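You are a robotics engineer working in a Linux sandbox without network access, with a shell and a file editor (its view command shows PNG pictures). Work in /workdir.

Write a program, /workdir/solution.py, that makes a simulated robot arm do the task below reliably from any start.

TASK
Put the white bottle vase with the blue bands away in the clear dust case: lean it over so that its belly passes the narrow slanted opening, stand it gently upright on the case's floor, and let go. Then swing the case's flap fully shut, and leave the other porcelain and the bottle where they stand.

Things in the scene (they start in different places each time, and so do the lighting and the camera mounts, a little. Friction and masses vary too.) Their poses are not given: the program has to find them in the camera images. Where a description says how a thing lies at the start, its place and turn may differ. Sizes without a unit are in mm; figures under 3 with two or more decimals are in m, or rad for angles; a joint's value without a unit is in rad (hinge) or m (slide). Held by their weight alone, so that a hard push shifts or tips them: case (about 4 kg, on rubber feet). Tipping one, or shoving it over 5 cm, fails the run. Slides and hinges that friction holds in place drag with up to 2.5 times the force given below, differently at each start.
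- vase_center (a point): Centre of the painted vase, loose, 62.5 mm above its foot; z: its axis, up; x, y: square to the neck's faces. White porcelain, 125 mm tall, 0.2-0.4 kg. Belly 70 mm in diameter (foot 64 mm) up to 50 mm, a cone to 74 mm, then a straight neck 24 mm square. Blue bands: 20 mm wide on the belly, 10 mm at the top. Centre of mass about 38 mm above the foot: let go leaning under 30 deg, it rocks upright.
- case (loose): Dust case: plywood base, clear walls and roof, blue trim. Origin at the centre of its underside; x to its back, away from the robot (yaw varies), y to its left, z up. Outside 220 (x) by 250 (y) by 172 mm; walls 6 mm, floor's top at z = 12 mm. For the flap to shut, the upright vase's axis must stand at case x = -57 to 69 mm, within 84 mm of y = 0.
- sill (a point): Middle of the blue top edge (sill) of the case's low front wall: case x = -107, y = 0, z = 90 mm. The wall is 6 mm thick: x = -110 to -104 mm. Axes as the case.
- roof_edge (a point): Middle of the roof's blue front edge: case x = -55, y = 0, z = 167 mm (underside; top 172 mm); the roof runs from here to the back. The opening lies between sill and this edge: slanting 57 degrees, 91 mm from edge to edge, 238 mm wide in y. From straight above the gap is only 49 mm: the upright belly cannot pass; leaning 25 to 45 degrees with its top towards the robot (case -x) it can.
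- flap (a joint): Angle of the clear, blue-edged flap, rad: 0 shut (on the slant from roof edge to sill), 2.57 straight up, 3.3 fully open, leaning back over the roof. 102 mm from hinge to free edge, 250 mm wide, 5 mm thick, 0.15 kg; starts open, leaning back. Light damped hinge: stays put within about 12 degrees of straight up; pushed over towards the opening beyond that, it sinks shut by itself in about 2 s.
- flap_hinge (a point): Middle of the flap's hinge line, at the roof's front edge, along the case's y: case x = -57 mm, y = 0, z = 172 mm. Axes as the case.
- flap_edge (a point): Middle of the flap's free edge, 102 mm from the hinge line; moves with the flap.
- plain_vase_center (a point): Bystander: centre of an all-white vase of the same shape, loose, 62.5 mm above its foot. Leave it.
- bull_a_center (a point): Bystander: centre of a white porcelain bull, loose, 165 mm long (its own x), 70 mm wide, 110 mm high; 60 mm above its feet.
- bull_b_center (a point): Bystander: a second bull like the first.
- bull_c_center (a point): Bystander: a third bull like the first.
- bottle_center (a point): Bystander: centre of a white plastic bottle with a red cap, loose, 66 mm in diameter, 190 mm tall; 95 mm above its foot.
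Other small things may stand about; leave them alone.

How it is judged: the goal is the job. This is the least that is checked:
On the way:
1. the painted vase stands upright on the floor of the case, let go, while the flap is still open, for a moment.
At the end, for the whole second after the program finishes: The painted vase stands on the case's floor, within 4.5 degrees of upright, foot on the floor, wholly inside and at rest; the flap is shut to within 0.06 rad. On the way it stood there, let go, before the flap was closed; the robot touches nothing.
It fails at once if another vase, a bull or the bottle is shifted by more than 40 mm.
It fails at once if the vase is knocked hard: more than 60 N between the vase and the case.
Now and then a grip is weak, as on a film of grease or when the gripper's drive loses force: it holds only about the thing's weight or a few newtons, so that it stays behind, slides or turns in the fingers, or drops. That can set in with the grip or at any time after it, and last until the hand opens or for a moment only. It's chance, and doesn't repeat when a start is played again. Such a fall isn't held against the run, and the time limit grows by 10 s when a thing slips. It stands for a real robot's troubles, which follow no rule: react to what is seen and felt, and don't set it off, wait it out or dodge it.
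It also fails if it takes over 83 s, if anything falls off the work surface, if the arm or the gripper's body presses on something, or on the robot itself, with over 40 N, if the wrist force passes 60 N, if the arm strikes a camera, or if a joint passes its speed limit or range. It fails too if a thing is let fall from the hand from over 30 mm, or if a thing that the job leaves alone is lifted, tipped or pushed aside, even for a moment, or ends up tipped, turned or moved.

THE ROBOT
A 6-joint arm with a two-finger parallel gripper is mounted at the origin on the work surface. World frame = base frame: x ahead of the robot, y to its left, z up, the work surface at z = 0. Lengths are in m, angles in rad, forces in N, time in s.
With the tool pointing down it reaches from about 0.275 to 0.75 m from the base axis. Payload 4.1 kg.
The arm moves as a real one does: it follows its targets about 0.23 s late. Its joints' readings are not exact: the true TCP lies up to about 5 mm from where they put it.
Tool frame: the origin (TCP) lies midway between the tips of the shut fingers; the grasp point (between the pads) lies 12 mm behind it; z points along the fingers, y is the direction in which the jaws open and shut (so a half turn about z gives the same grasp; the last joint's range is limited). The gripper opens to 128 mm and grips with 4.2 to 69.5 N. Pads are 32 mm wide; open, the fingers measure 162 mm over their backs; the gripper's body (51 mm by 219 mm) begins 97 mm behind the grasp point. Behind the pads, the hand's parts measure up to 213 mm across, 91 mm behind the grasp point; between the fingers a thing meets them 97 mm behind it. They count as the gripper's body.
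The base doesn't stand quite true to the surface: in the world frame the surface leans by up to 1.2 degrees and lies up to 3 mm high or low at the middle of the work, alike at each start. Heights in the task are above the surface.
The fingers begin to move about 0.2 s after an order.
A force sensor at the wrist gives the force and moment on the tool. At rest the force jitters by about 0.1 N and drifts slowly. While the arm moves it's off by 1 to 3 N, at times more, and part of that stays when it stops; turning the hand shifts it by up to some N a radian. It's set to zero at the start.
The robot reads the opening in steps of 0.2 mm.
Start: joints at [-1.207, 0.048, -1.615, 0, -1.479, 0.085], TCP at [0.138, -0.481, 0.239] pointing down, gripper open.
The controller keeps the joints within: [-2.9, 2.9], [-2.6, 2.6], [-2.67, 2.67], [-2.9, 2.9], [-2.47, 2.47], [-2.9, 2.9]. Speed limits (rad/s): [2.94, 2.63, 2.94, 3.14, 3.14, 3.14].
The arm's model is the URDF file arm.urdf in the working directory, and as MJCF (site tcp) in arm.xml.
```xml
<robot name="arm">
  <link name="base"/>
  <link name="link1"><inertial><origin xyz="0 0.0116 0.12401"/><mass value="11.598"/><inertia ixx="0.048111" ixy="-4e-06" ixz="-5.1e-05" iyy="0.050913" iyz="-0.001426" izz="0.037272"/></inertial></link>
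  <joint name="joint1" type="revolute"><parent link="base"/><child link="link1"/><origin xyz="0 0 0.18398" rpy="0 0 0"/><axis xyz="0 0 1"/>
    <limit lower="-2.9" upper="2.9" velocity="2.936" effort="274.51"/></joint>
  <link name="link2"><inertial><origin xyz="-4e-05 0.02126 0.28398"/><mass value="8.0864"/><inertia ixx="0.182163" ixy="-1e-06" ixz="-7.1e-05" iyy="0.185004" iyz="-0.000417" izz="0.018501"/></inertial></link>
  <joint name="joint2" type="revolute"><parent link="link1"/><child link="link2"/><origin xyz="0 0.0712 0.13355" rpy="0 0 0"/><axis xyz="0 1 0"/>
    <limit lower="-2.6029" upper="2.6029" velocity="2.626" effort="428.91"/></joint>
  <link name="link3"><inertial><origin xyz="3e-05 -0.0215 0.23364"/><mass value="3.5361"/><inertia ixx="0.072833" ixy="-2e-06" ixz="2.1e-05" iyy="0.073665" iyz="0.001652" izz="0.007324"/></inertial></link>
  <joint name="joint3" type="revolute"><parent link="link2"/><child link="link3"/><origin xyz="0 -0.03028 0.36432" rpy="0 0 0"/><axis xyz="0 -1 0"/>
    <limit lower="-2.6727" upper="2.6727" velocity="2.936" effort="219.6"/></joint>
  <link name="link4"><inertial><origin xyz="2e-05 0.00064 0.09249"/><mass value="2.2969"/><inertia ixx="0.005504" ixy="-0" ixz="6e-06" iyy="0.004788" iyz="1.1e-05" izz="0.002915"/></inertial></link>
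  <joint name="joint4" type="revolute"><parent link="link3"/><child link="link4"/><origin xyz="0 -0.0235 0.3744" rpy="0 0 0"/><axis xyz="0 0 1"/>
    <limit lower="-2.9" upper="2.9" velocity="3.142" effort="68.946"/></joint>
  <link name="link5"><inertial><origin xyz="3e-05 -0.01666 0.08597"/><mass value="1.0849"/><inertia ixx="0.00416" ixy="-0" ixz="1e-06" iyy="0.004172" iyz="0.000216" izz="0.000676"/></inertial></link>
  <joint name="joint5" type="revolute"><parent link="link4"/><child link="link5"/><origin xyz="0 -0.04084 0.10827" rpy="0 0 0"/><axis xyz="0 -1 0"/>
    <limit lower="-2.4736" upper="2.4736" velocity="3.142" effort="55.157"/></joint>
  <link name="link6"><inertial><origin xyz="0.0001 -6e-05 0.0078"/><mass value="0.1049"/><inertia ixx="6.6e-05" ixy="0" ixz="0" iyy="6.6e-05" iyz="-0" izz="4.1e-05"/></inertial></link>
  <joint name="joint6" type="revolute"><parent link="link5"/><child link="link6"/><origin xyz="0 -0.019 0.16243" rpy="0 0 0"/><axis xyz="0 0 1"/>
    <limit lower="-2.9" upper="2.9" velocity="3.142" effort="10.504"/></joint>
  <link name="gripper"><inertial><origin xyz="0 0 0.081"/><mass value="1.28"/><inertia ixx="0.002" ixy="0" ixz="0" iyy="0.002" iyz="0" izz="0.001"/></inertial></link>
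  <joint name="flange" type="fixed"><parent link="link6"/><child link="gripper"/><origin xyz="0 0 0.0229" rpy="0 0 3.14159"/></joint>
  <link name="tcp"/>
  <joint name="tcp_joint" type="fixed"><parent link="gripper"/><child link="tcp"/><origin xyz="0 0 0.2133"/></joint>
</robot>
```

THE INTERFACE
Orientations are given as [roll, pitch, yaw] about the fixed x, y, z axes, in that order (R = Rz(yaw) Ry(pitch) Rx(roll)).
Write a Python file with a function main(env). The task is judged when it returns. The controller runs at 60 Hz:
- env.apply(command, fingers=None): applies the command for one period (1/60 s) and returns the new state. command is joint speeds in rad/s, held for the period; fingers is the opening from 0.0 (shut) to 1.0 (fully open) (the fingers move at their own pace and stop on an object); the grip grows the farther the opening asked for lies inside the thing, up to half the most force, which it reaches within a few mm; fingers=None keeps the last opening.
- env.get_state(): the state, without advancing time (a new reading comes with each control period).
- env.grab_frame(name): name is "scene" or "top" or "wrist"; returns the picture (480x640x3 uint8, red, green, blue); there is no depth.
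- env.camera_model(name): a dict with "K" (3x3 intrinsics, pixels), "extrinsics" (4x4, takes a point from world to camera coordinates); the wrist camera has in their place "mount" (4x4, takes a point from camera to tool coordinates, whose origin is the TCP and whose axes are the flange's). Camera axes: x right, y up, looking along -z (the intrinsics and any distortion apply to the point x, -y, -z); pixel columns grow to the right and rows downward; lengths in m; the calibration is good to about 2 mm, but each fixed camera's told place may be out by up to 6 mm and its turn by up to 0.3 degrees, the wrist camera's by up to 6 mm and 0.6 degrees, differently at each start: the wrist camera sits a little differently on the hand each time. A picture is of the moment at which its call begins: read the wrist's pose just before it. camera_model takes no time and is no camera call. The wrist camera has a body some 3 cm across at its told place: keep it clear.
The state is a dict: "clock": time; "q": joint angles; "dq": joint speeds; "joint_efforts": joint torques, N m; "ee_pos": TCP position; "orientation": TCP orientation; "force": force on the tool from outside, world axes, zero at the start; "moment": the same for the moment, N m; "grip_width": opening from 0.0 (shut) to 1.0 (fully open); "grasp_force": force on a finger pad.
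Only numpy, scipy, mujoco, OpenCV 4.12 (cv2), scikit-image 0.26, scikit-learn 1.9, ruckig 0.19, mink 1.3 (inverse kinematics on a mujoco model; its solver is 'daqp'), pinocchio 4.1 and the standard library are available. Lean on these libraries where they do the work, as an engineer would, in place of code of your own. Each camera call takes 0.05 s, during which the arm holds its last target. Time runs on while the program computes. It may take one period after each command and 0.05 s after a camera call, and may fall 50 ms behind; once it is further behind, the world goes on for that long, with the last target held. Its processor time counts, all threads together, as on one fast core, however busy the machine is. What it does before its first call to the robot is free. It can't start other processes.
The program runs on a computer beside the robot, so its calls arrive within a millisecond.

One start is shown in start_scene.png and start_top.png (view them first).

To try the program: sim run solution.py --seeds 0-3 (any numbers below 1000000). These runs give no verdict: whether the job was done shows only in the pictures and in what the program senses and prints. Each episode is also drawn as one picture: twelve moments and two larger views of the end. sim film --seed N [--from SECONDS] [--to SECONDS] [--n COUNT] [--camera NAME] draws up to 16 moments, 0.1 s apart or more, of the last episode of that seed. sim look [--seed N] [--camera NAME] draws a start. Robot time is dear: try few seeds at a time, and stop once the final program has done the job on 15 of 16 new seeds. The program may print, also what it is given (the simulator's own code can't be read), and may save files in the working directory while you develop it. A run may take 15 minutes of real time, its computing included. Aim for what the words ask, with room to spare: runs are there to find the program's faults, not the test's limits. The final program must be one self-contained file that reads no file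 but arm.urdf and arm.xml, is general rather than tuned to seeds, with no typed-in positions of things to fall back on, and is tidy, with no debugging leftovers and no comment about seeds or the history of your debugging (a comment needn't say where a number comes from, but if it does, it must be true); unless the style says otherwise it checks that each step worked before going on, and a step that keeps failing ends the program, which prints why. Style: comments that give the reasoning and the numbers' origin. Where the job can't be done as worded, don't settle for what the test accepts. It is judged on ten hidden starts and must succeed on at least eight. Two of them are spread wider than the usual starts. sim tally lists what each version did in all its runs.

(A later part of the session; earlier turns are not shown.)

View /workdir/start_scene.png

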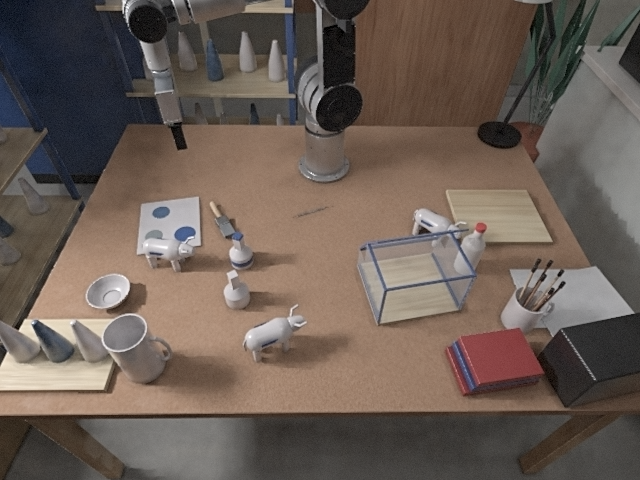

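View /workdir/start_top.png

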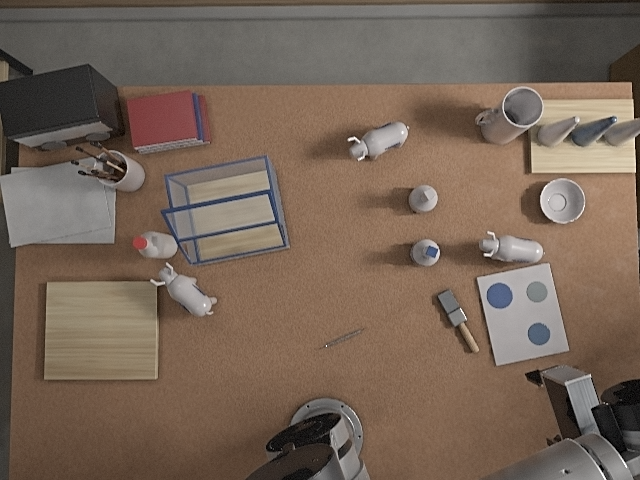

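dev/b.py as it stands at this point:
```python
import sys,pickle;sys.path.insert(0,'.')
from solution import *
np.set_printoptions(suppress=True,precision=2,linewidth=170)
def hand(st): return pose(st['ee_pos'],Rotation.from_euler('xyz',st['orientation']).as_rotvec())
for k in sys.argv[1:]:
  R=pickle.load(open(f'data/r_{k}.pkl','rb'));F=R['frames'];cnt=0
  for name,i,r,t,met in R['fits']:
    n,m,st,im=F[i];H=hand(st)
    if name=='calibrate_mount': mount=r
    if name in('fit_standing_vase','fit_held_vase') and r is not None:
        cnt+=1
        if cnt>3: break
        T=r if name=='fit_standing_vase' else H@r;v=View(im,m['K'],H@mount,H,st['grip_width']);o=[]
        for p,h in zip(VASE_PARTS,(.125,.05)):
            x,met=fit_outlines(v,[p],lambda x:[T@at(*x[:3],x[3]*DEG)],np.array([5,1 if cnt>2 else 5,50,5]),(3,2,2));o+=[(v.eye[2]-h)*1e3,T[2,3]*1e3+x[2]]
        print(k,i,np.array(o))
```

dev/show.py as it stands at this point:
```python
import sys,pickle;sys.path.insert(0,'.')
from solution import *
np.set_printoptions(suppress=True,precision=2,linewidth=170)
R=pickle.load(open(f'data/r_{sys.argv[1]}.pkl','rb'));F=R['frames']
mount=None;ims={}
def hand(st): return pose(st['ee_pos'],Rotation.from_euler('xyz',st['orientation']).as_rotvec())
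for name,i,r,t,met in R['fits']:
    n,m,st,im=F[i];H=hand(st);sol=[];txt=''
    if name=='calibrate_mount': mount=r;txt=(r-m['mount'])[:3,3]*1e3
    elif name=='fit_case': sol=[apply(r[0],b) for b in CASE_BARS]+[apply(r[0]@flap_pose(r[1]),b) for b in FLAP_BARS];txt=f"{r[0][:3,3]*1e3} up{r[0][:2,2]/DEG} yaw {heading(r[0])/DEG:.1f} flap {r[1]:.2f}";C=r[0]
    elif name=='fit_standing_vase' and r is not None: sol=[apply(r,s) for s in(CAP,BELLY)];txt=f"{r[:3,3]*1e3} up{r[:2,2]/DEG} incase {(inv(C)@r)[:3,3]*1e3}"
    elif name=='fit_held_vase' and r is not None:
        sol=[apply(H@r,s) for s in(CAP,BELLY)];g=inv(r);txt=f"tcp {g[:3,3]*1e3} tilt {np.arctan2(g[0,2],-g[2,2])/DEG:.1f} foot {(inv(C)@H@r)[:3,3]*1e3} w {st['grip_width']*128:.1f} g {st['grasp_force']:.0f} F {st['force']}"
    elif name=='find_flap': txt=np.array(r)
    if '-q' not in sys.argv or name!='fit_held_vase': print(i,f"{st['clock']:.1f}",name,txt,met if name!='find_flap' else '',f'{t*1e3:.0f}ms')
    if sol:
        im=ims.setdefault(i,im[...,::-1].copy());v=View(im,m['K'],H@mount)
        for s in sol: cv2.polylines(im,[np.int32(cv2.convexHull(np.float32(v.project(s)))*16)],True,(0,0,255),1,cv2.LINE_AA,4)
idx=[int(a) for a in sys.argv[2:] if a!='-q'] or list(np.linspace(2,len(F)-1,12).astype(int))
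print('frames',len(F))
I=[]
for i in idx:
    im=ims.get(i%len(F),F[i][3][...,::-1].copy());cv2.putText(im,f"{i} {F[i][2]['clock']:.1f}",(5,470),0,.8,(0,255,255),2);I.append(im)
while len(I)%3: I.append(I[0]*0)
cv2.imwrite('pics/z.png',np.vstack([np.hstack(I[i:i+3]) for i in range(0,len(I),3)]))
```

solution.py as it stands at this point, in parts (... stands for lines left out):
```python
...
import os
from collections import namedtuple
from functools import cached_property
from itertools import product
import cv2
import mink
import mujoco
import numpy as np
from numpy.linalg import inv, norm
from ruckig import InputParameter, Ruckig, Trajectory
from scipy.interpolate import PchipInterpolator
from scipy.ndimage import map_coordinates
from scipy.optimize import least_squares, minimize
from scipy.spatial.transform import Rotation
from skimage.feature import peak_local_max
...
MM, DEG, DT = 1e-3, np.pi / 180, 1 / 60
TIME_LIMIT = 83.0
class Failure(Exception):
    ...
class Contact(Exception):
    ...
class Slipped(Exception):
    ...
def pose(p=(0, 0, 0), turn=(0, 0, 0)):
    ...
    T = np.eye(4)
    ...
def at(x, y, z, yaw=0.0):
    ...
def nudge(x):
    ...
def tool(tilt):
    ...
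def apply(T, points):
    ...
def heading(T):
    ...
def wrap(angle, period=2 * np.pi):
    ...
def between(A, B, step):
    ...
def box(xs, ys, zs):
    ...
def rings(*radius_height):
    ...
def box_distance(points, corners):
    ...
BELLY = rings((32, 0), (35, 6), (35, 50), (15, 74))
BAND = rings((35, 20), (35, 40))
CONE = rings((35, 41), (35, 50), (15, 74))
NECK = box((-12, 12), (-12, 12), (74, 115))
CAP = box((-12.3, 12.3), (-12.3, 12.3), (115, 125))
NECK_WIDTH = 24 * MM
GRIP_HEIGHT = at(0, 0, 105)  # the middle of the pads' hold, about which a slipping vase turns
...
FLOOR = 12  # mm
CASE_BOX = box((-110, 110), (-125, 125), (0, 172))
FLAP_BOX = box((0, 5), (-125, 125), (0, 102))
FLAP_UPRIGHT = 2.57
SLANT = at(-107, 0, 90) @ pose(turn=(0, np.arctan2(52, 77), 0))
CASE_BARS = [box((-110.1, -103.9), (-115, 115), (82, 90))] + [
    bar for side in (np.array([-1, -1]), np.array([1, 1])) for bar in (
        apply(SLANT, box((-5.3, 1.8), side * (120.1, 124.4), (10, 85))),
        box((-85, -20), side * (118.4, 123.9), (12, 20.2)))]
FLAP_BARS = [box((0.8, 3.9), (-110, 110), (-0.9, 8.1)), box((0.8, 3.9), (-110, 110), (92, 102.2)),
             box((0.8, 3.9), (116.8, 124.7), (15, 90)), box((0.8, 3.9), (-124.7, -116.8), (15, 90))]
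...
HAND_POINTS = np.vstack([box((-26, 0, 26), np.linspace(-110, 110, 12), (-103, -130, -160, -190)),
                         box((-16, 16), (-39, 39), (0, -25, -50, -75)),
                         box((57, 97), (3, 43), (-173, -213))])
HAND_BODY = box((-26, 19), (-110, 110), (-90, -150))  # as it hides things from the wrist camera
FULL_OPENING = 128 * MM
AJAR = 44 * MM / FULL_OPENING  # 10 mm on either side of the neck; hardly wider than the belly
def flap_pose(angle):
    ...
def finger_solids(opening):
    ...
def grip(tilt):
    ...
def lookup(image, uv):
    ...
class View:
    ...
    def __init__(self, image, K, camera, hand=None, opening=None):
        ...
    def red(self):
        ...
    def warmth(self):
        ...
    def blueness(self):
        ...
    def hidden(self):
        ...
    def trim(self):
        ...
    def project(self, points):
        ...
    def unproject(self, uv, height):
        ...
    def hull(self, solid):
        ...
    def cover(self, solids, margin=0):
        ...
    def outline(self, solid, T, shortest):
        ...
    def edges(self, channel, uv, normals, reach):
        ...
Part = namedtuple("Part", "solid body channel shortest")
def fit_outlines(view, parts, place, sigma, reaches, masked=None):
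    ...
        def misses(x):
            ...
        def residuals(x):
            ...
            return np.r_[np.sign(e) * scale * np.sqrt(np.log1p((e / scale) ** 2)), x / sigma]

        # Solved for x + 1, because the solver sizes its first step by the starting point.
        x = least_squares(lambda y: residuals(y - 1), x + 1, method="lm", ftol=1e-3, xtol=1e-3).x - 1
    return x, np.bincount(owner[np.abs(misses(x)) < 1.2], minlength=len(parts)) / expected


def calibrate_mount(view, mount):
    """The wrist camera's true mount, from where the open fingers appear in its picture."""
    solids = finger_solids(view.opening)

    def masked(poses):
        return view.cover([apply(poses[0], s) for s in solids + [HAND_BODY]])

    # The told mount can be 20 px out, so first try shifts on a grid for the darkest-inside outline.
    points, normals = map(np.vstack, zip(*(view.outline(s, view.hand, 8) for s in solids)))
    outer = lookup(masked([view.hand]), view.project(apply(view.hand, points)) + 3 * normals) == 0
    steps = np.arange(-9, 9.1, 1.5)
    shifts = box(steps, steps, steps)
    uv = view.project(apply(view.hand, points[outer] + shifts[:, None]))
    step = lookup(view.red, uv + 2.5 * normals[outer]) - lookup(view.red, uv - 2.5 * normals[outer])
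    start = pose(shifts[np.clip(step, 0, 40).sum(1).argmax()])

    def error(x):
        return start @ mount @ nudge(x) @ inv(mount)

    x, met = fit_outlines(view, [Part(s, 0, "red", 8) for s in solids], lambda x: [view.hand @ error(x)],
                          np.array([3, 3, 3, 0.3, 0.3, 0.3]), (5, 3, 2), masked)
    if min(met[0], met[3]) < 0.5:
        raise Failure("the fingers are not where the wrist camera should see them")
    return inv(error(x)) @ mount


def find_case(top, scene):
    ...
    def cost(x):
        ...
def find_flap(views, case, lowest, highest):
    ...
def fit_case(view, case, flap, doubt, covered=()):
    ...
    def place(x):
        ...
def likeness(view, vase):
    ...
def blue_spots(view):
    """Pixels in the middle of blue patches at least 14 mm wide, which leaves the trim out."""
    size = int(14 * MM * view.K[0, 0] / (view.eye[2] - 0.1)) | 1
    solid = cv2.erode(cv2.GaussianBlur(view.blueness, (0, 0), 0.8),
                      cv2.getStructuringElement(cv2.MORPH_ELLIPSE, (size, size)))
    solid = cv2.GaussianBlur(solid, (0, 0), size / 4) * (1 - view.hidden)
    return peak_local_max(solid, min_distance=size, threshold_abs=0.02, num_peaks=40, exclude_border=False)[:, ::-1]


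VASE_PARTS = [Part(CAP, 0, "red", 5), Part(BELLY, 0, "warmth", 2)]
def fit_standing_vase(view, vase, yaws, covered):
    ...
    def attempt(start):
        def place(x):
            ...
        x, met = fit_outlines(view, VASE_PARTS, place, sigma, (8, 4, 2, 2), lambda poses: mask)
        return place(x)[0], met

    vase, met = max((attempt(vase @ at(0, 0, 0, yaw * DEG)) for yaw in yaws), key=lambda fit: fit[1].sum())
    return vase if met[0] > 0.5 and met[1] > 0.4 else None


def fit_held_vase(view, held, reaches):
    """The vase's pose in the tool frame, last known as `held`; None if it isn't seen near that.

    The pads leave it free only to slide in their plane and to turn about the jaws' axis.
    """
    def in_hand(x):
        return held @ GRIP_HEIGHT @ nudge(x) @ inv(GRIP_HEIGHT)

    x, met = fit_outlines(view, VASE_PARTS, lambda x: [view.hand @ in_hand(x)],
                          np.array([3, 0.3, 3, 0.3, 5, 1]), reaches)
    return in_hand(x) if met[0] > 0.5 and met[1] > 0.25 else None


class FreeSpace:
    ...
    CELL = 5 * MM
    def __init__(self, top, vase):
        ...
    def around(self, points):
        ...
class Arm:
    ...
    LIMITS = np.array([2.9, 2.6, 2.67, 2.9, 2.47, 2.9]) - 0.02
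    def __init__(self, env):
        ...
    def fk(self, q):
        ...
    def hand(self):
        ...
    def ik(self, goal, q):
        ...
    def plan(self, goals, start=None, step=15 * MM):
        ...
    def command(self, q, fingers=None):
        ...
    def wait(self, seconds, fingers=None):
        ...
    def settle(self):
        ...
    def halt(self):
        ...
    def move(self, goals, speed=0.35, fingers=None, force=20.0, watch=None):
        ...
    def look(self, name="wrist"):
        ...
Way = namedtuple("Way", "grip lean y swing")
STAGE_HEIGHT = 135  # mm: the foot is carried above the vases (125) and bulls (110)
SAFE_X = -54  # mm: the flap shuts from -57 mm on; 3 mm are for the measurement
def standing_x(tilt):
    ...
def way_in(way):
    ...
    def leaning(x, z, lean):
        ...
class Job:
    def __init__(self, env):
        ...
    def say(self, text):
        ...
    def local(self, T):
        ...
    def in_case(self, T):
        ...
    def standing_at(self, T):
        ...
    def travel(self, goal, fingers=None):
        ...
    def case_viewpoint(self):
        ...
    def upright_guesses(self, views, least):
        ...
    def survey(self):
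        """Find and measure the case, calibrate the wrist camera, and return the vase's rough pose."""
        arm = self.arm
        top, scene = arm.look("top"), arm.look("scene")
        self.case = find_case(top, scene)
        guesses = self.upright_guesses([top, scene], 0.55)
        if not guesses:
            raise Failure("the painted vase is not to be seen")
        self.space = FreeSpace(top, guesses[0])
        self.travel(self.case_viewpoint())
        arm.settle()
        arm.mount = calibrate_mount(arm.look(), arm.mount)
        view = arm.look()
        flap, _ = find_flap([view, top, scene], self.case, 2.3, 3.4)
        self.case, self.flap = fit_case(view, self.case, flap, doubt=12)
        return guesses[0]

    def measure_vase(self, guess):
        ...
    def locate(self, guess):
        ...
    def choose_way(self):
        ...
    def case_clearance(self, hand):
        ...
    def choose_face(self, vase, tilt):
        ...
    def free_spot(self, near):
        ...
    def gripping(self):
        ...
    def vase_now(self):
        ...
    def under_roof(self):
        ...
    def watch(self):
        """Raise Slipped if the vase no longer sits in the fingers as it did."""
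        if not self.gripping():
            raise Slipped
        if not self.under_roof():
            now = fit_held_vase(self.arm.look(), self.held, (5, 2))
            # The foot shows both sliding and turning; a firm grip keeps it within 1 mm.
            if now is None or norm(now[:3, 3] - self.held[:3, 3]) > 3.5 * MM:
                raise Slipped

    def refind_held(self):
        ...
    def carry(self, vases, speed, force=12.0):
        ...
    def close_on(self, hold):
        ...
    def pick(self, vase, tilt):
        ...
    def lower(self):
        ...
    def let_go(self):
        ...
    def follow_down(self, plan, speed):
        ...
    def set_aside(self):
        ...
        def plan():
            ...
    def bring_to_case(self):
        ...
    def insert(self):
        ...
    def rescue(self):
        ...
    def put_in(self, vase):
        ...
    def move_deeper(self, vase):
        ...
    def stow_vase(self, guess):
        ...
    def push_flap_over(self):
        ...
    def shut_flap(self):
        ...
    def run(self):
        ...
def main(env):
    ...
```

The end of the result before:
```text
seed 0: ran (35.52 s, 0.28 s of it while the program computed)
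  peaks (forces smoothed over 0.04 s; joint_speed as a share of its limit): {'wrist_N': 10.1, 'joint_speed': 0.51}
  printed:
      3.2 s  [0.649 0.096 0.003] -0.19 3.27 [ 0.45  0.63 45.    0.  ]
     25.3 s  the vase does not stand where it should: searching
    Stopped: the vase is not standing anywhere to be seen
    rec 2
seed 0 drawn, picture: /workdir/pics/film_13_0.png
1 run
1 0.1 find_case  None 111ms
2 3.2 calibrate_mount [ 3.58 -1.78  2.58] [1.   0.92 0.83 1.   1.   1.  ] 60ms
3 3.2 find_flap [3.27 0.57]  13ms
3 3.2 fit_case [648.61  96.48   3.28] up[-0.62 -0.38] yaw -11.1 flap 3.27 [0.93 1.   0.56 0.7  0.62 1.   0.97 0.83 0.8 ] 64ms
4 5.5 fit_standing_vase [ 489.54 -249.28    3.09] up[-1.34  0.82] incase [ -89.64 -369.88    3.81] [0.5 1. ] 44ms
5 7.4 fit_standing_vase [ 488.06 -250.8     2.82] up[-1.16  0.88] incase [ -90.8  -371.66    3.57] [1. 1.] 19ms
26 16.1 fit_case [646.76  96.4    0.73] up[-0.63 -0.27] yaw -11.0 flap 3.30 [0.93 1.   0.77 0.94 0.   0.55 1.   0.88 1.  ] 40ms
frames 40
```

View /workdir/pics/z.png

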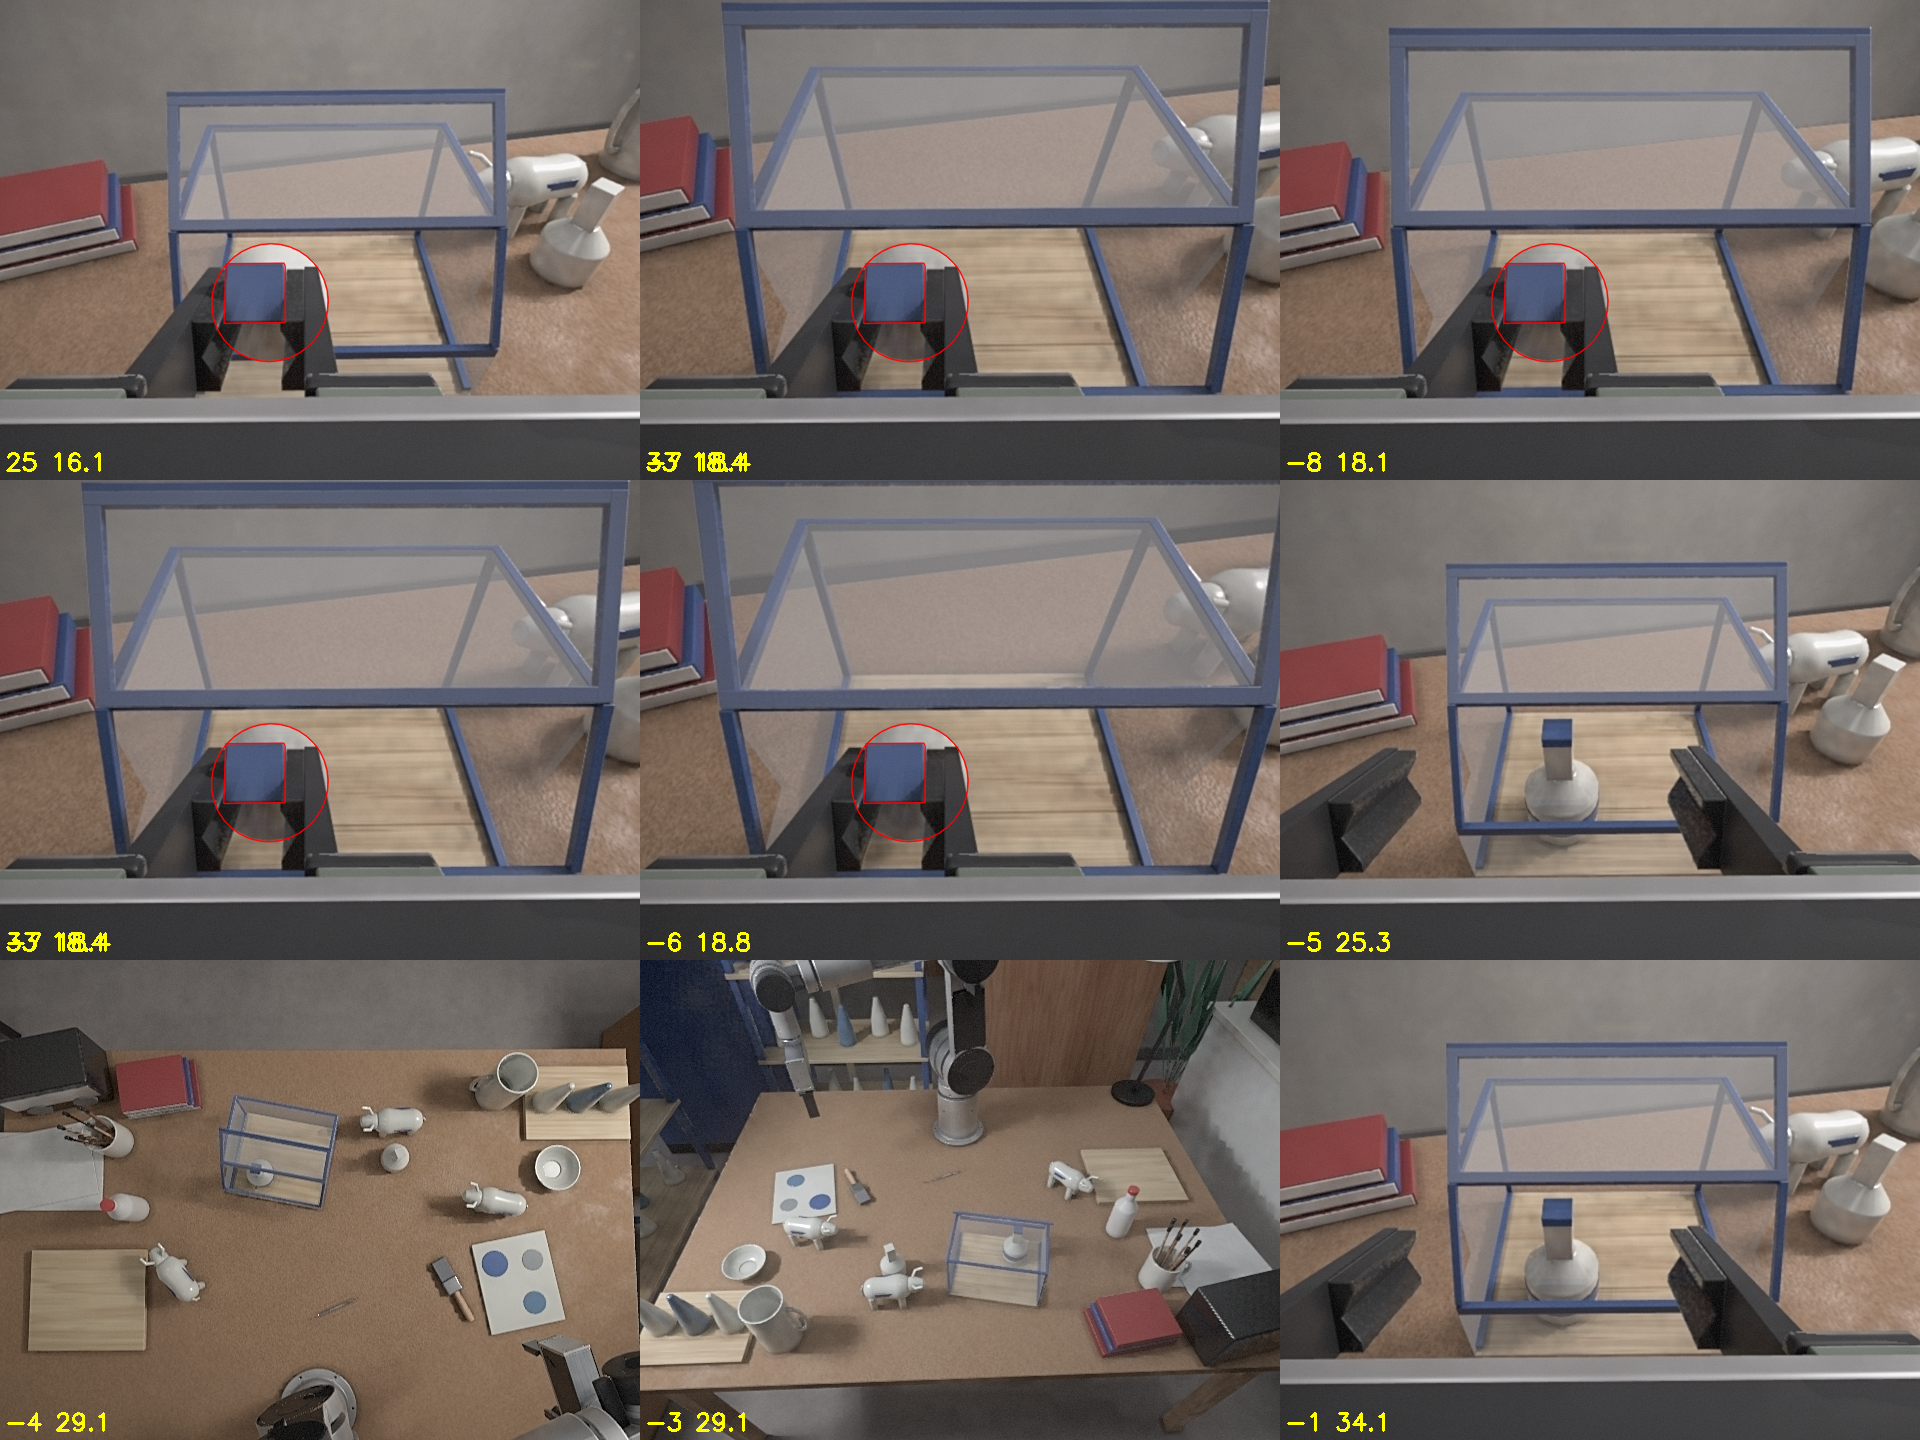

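```bash
cd /workdir; python - <<'E'
s=open('solution.py').read()
s=s.replace('''at least 14 mm wide, which leaves the trim out."""
    size = int(14 * MM * view.K[0, 0] / (view.eye[2] - 0.1)) | 1''','''at least 12 mm wide, which leaves most trim out."""
    distance = (view.eye[2] - 0.1) / view.axes[2, 2]
    size = int(12 * MM * view.K[0, 0] / distance) | 1''')
open('solution.py','w').write(s)
E
cat > dev/rep.py <<'E'
import sys,pickle,time;sys.path.insert(0,'.')
from solution import *
import solution as S
np.set_printoptions(suppress=True,precision=2,linewidth=170)
class Env:
    def __init__(s,k): s.R=pickle.load(open(f'data/r_{k}.pkl','rb'));s.F=s.R['frames'];s.i=2
    def get_state(s): return s.F[s.i][2]
    def camera_model(s,n): return s.F[s.i][1]
    def grab_frame(s,n): return s.F[s.i][3]
def load(k):
    e=Env(k);J=Job(e)
    for name,i,r,t,met in e.R['fits']:
        if name=='calibrate_mount': J.arm.mount=r
        if name=='fit_case': J.case,J.flap=r
    def view(i): e.i=i;return J.arm.look(e.F[i][0])
    return e,J,view
E
cat > dev/b.py <<'E'
from rep import *
e,J,view=load(2)
w=view(-5)
g=J.upright_guesses([w],0);print([(J.local(v),likeness(w,v)) for v in g])
bars=[apply(J.case, CASE_BARS[0]), apply(J.case @ flap_pose(J.flap), FLAP_BARS[0])]
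fo=S.fit_outlines
def f2(*a):
    r=fo(*a);print('  fit',r[0],r[1]);return r
S.fit_outlines=f2
v=fit_standing_vase(w,g[0],(-30,0,30),bars);print(J.local(v))
im=cv2.resize(w.image[180:400,160:520,::-1],None,fx=5,fy=5,interpolation=cv2.INTER_CUBIC)
for sd in[apply(v,s) for s in(CAP,BELLY,BAND)]+[apply(J.case,b) for b in CASE_BARS]+[apply(J.case@flap_pose(J.flap),b) for b in FLAP_BARS]: cv2.polylines(im,[np.int32(((cv2.convexHull(np.float32(w.project(sd)))-(160,180)+.5)*5-.5)*16)],True,(0,0,255),1,cv2.LINE_AA,4)
cv2.imwrite('pics/z.png',im)
L=e.R['log'];H=[f[1] for f in e.R['fits']]
held=[f[2] for f in e.R['fits'] if f[0]=='fit_held_vase'][-1]
for s in L[::4]:
    if 20.4<s['clock']<23: print(round(s['clock'],2),J.local(J.arm.fk(s['q'])@held),s['force'],round(s['grip_width']*128))
E
python dev/b.py
```

View /workdir/pics/z.png

```text
[(array([-49.22,  46.44,  12.  ]), np.float32(0.77313906)), (array([ 47.08, 151.41,   0.  ]), np.float32(0.3186058)), (array([ 10.76, 142.12,  -0.  ]), np.float32(0.28685492)), (array([  11.66, -158.37,    0.  ]), np.float32(0.16195257))]
  fit [ 1.96  1.28 -1.43 -0.43  0.78 29.42] [0.94 0.68]
  fit [ 2.93  0.21 -1.94 -0.16  0.69  1.4 ] [0.94 0.66]
  fit [  2.46  -1.18  -1.71   0.02   0.67 -27.  ] [0.82 0.66]
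[-48.46  46.18  10.58]
20.43 [-43.41  45.23  19.15] [-0.46 -0.13 -3.36] 24
20.5 [-44.33  45.13  18.33] [-0.86 -0.56 -3.86] 24
20.57 [-45.65  44.78  17.55] [-0.67 -0.36 -3.87] 24
20.63 [-46.77  44.51  16.95] [-0.86 -0.74 -4.14] 24
20.7 [-47.31  44.5   16.74] [-0.72 -0.31 -4.19] 24
20.77 [-47.25  44.75  16.97] [-1.24 -0.23 -3.89] 24
20.83 [-46.89  45.1   17.43] [-1.02 -0.35 -3.3 ] 24
20.9 [-46.54  45.35  17.82] [-0.87 -0.38 -4.01] 24
20.97 [-46.36  45.45  18.  ] [-0.78 -0.42 -3.88] 24
21.03 [-46.36  45.4   17.94] [-1.02 -0.22 -3.76] 24
21.1 [-46.43  45.3   17.73] [-0.75 -0.27 -3.64] 24
21.17 [-46.51  45.18  17.48] [-0.72 -0.32 -3.59] 24
21.23 [-46.61  45.08  17.22] [-0.5  -0.36 -3.56] 24
21.3 [-46.72  44.96  16.92] [-1.12  0.14 -3.72] 24
21.37 [-46.63  45.18  16.64] [-1.1  -0.22 -3.3 ] 24
21.43 [-46.44  45.54  16.28] [-0.87  0.08 -3.5 ] 24
21.5 [-46.33  45.54  15.72] [-0.81 -0.07 -3.92] 24
21.57 [-46.41  45.38  14.94] [-0.7   0.23 -4.  ] 24
21.63 [-46.56  45.21  14.08] [-0.74 -0.18 -3.89] 24
21.7 [-46.64  45.11  13.3 ] [-1.1  -0.43 -3.76] 24
21.77 [-46.62  45.1   12.63] [-0.6   0.31 -3.42] 24
21.83 [-46.57  45.12  12.02] [-0.29  0.05 -3.47] 24
21.9 [-46.08  45.31  11.86] [-4.21 -0.2   6.15] 24
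21.97 [-45.7   45.49  11.82] [-5.33 -0.39  8.81] 24
22.03 [-45.68  45.48  11.81] [-5.46 -0.15  9.15] 24
22.1 [-45.69  45.48  11.81] [-3.45 -0.09  5.78] 24
22.17 [-45.69  45.49  11.83] [-0.88  0.04 -0.32] 28
22.23 [-45.85  45.4   11.77] [-1.15 -0.25 -0.01] 39
22.3 [-46.13  45.26  11.71] [-0.95  0.03 -0.45] 43
22.37 [-46.24  45.21  11.79] [-0.99  0.18 -0.32] 44
22.43 [-46.29  45.21  11.91] [-0.86  0.08 -0.27] 44
22.5 [-46.31  45.21  12.02] [-0.94 -0.12 -0.29] 44
22.57 [-46.34  45.21  12.09] [-0.87 -0.19 -0.28] 44
22.63 [-46.38  45.18  12.11] [-1.   -0.28 -0.43] 44
22.7 [-46.58  44.98  12.24] [-0.8   0.02 -0.4 ] 44
22.77 [-47.13  44.45  12.96] [-0.88 -0.47 -0.36] 44
22.83 [-48.37  44.01  14.96] [ 0.1   0.25 -1.47] 44
22.9 [-50.6   43.82  18.75] [-0.71  0.5  -0.93] 44
22.97 [-53.64  43.93  24.68] [-2.5  -0.09 -1.69] 44
```

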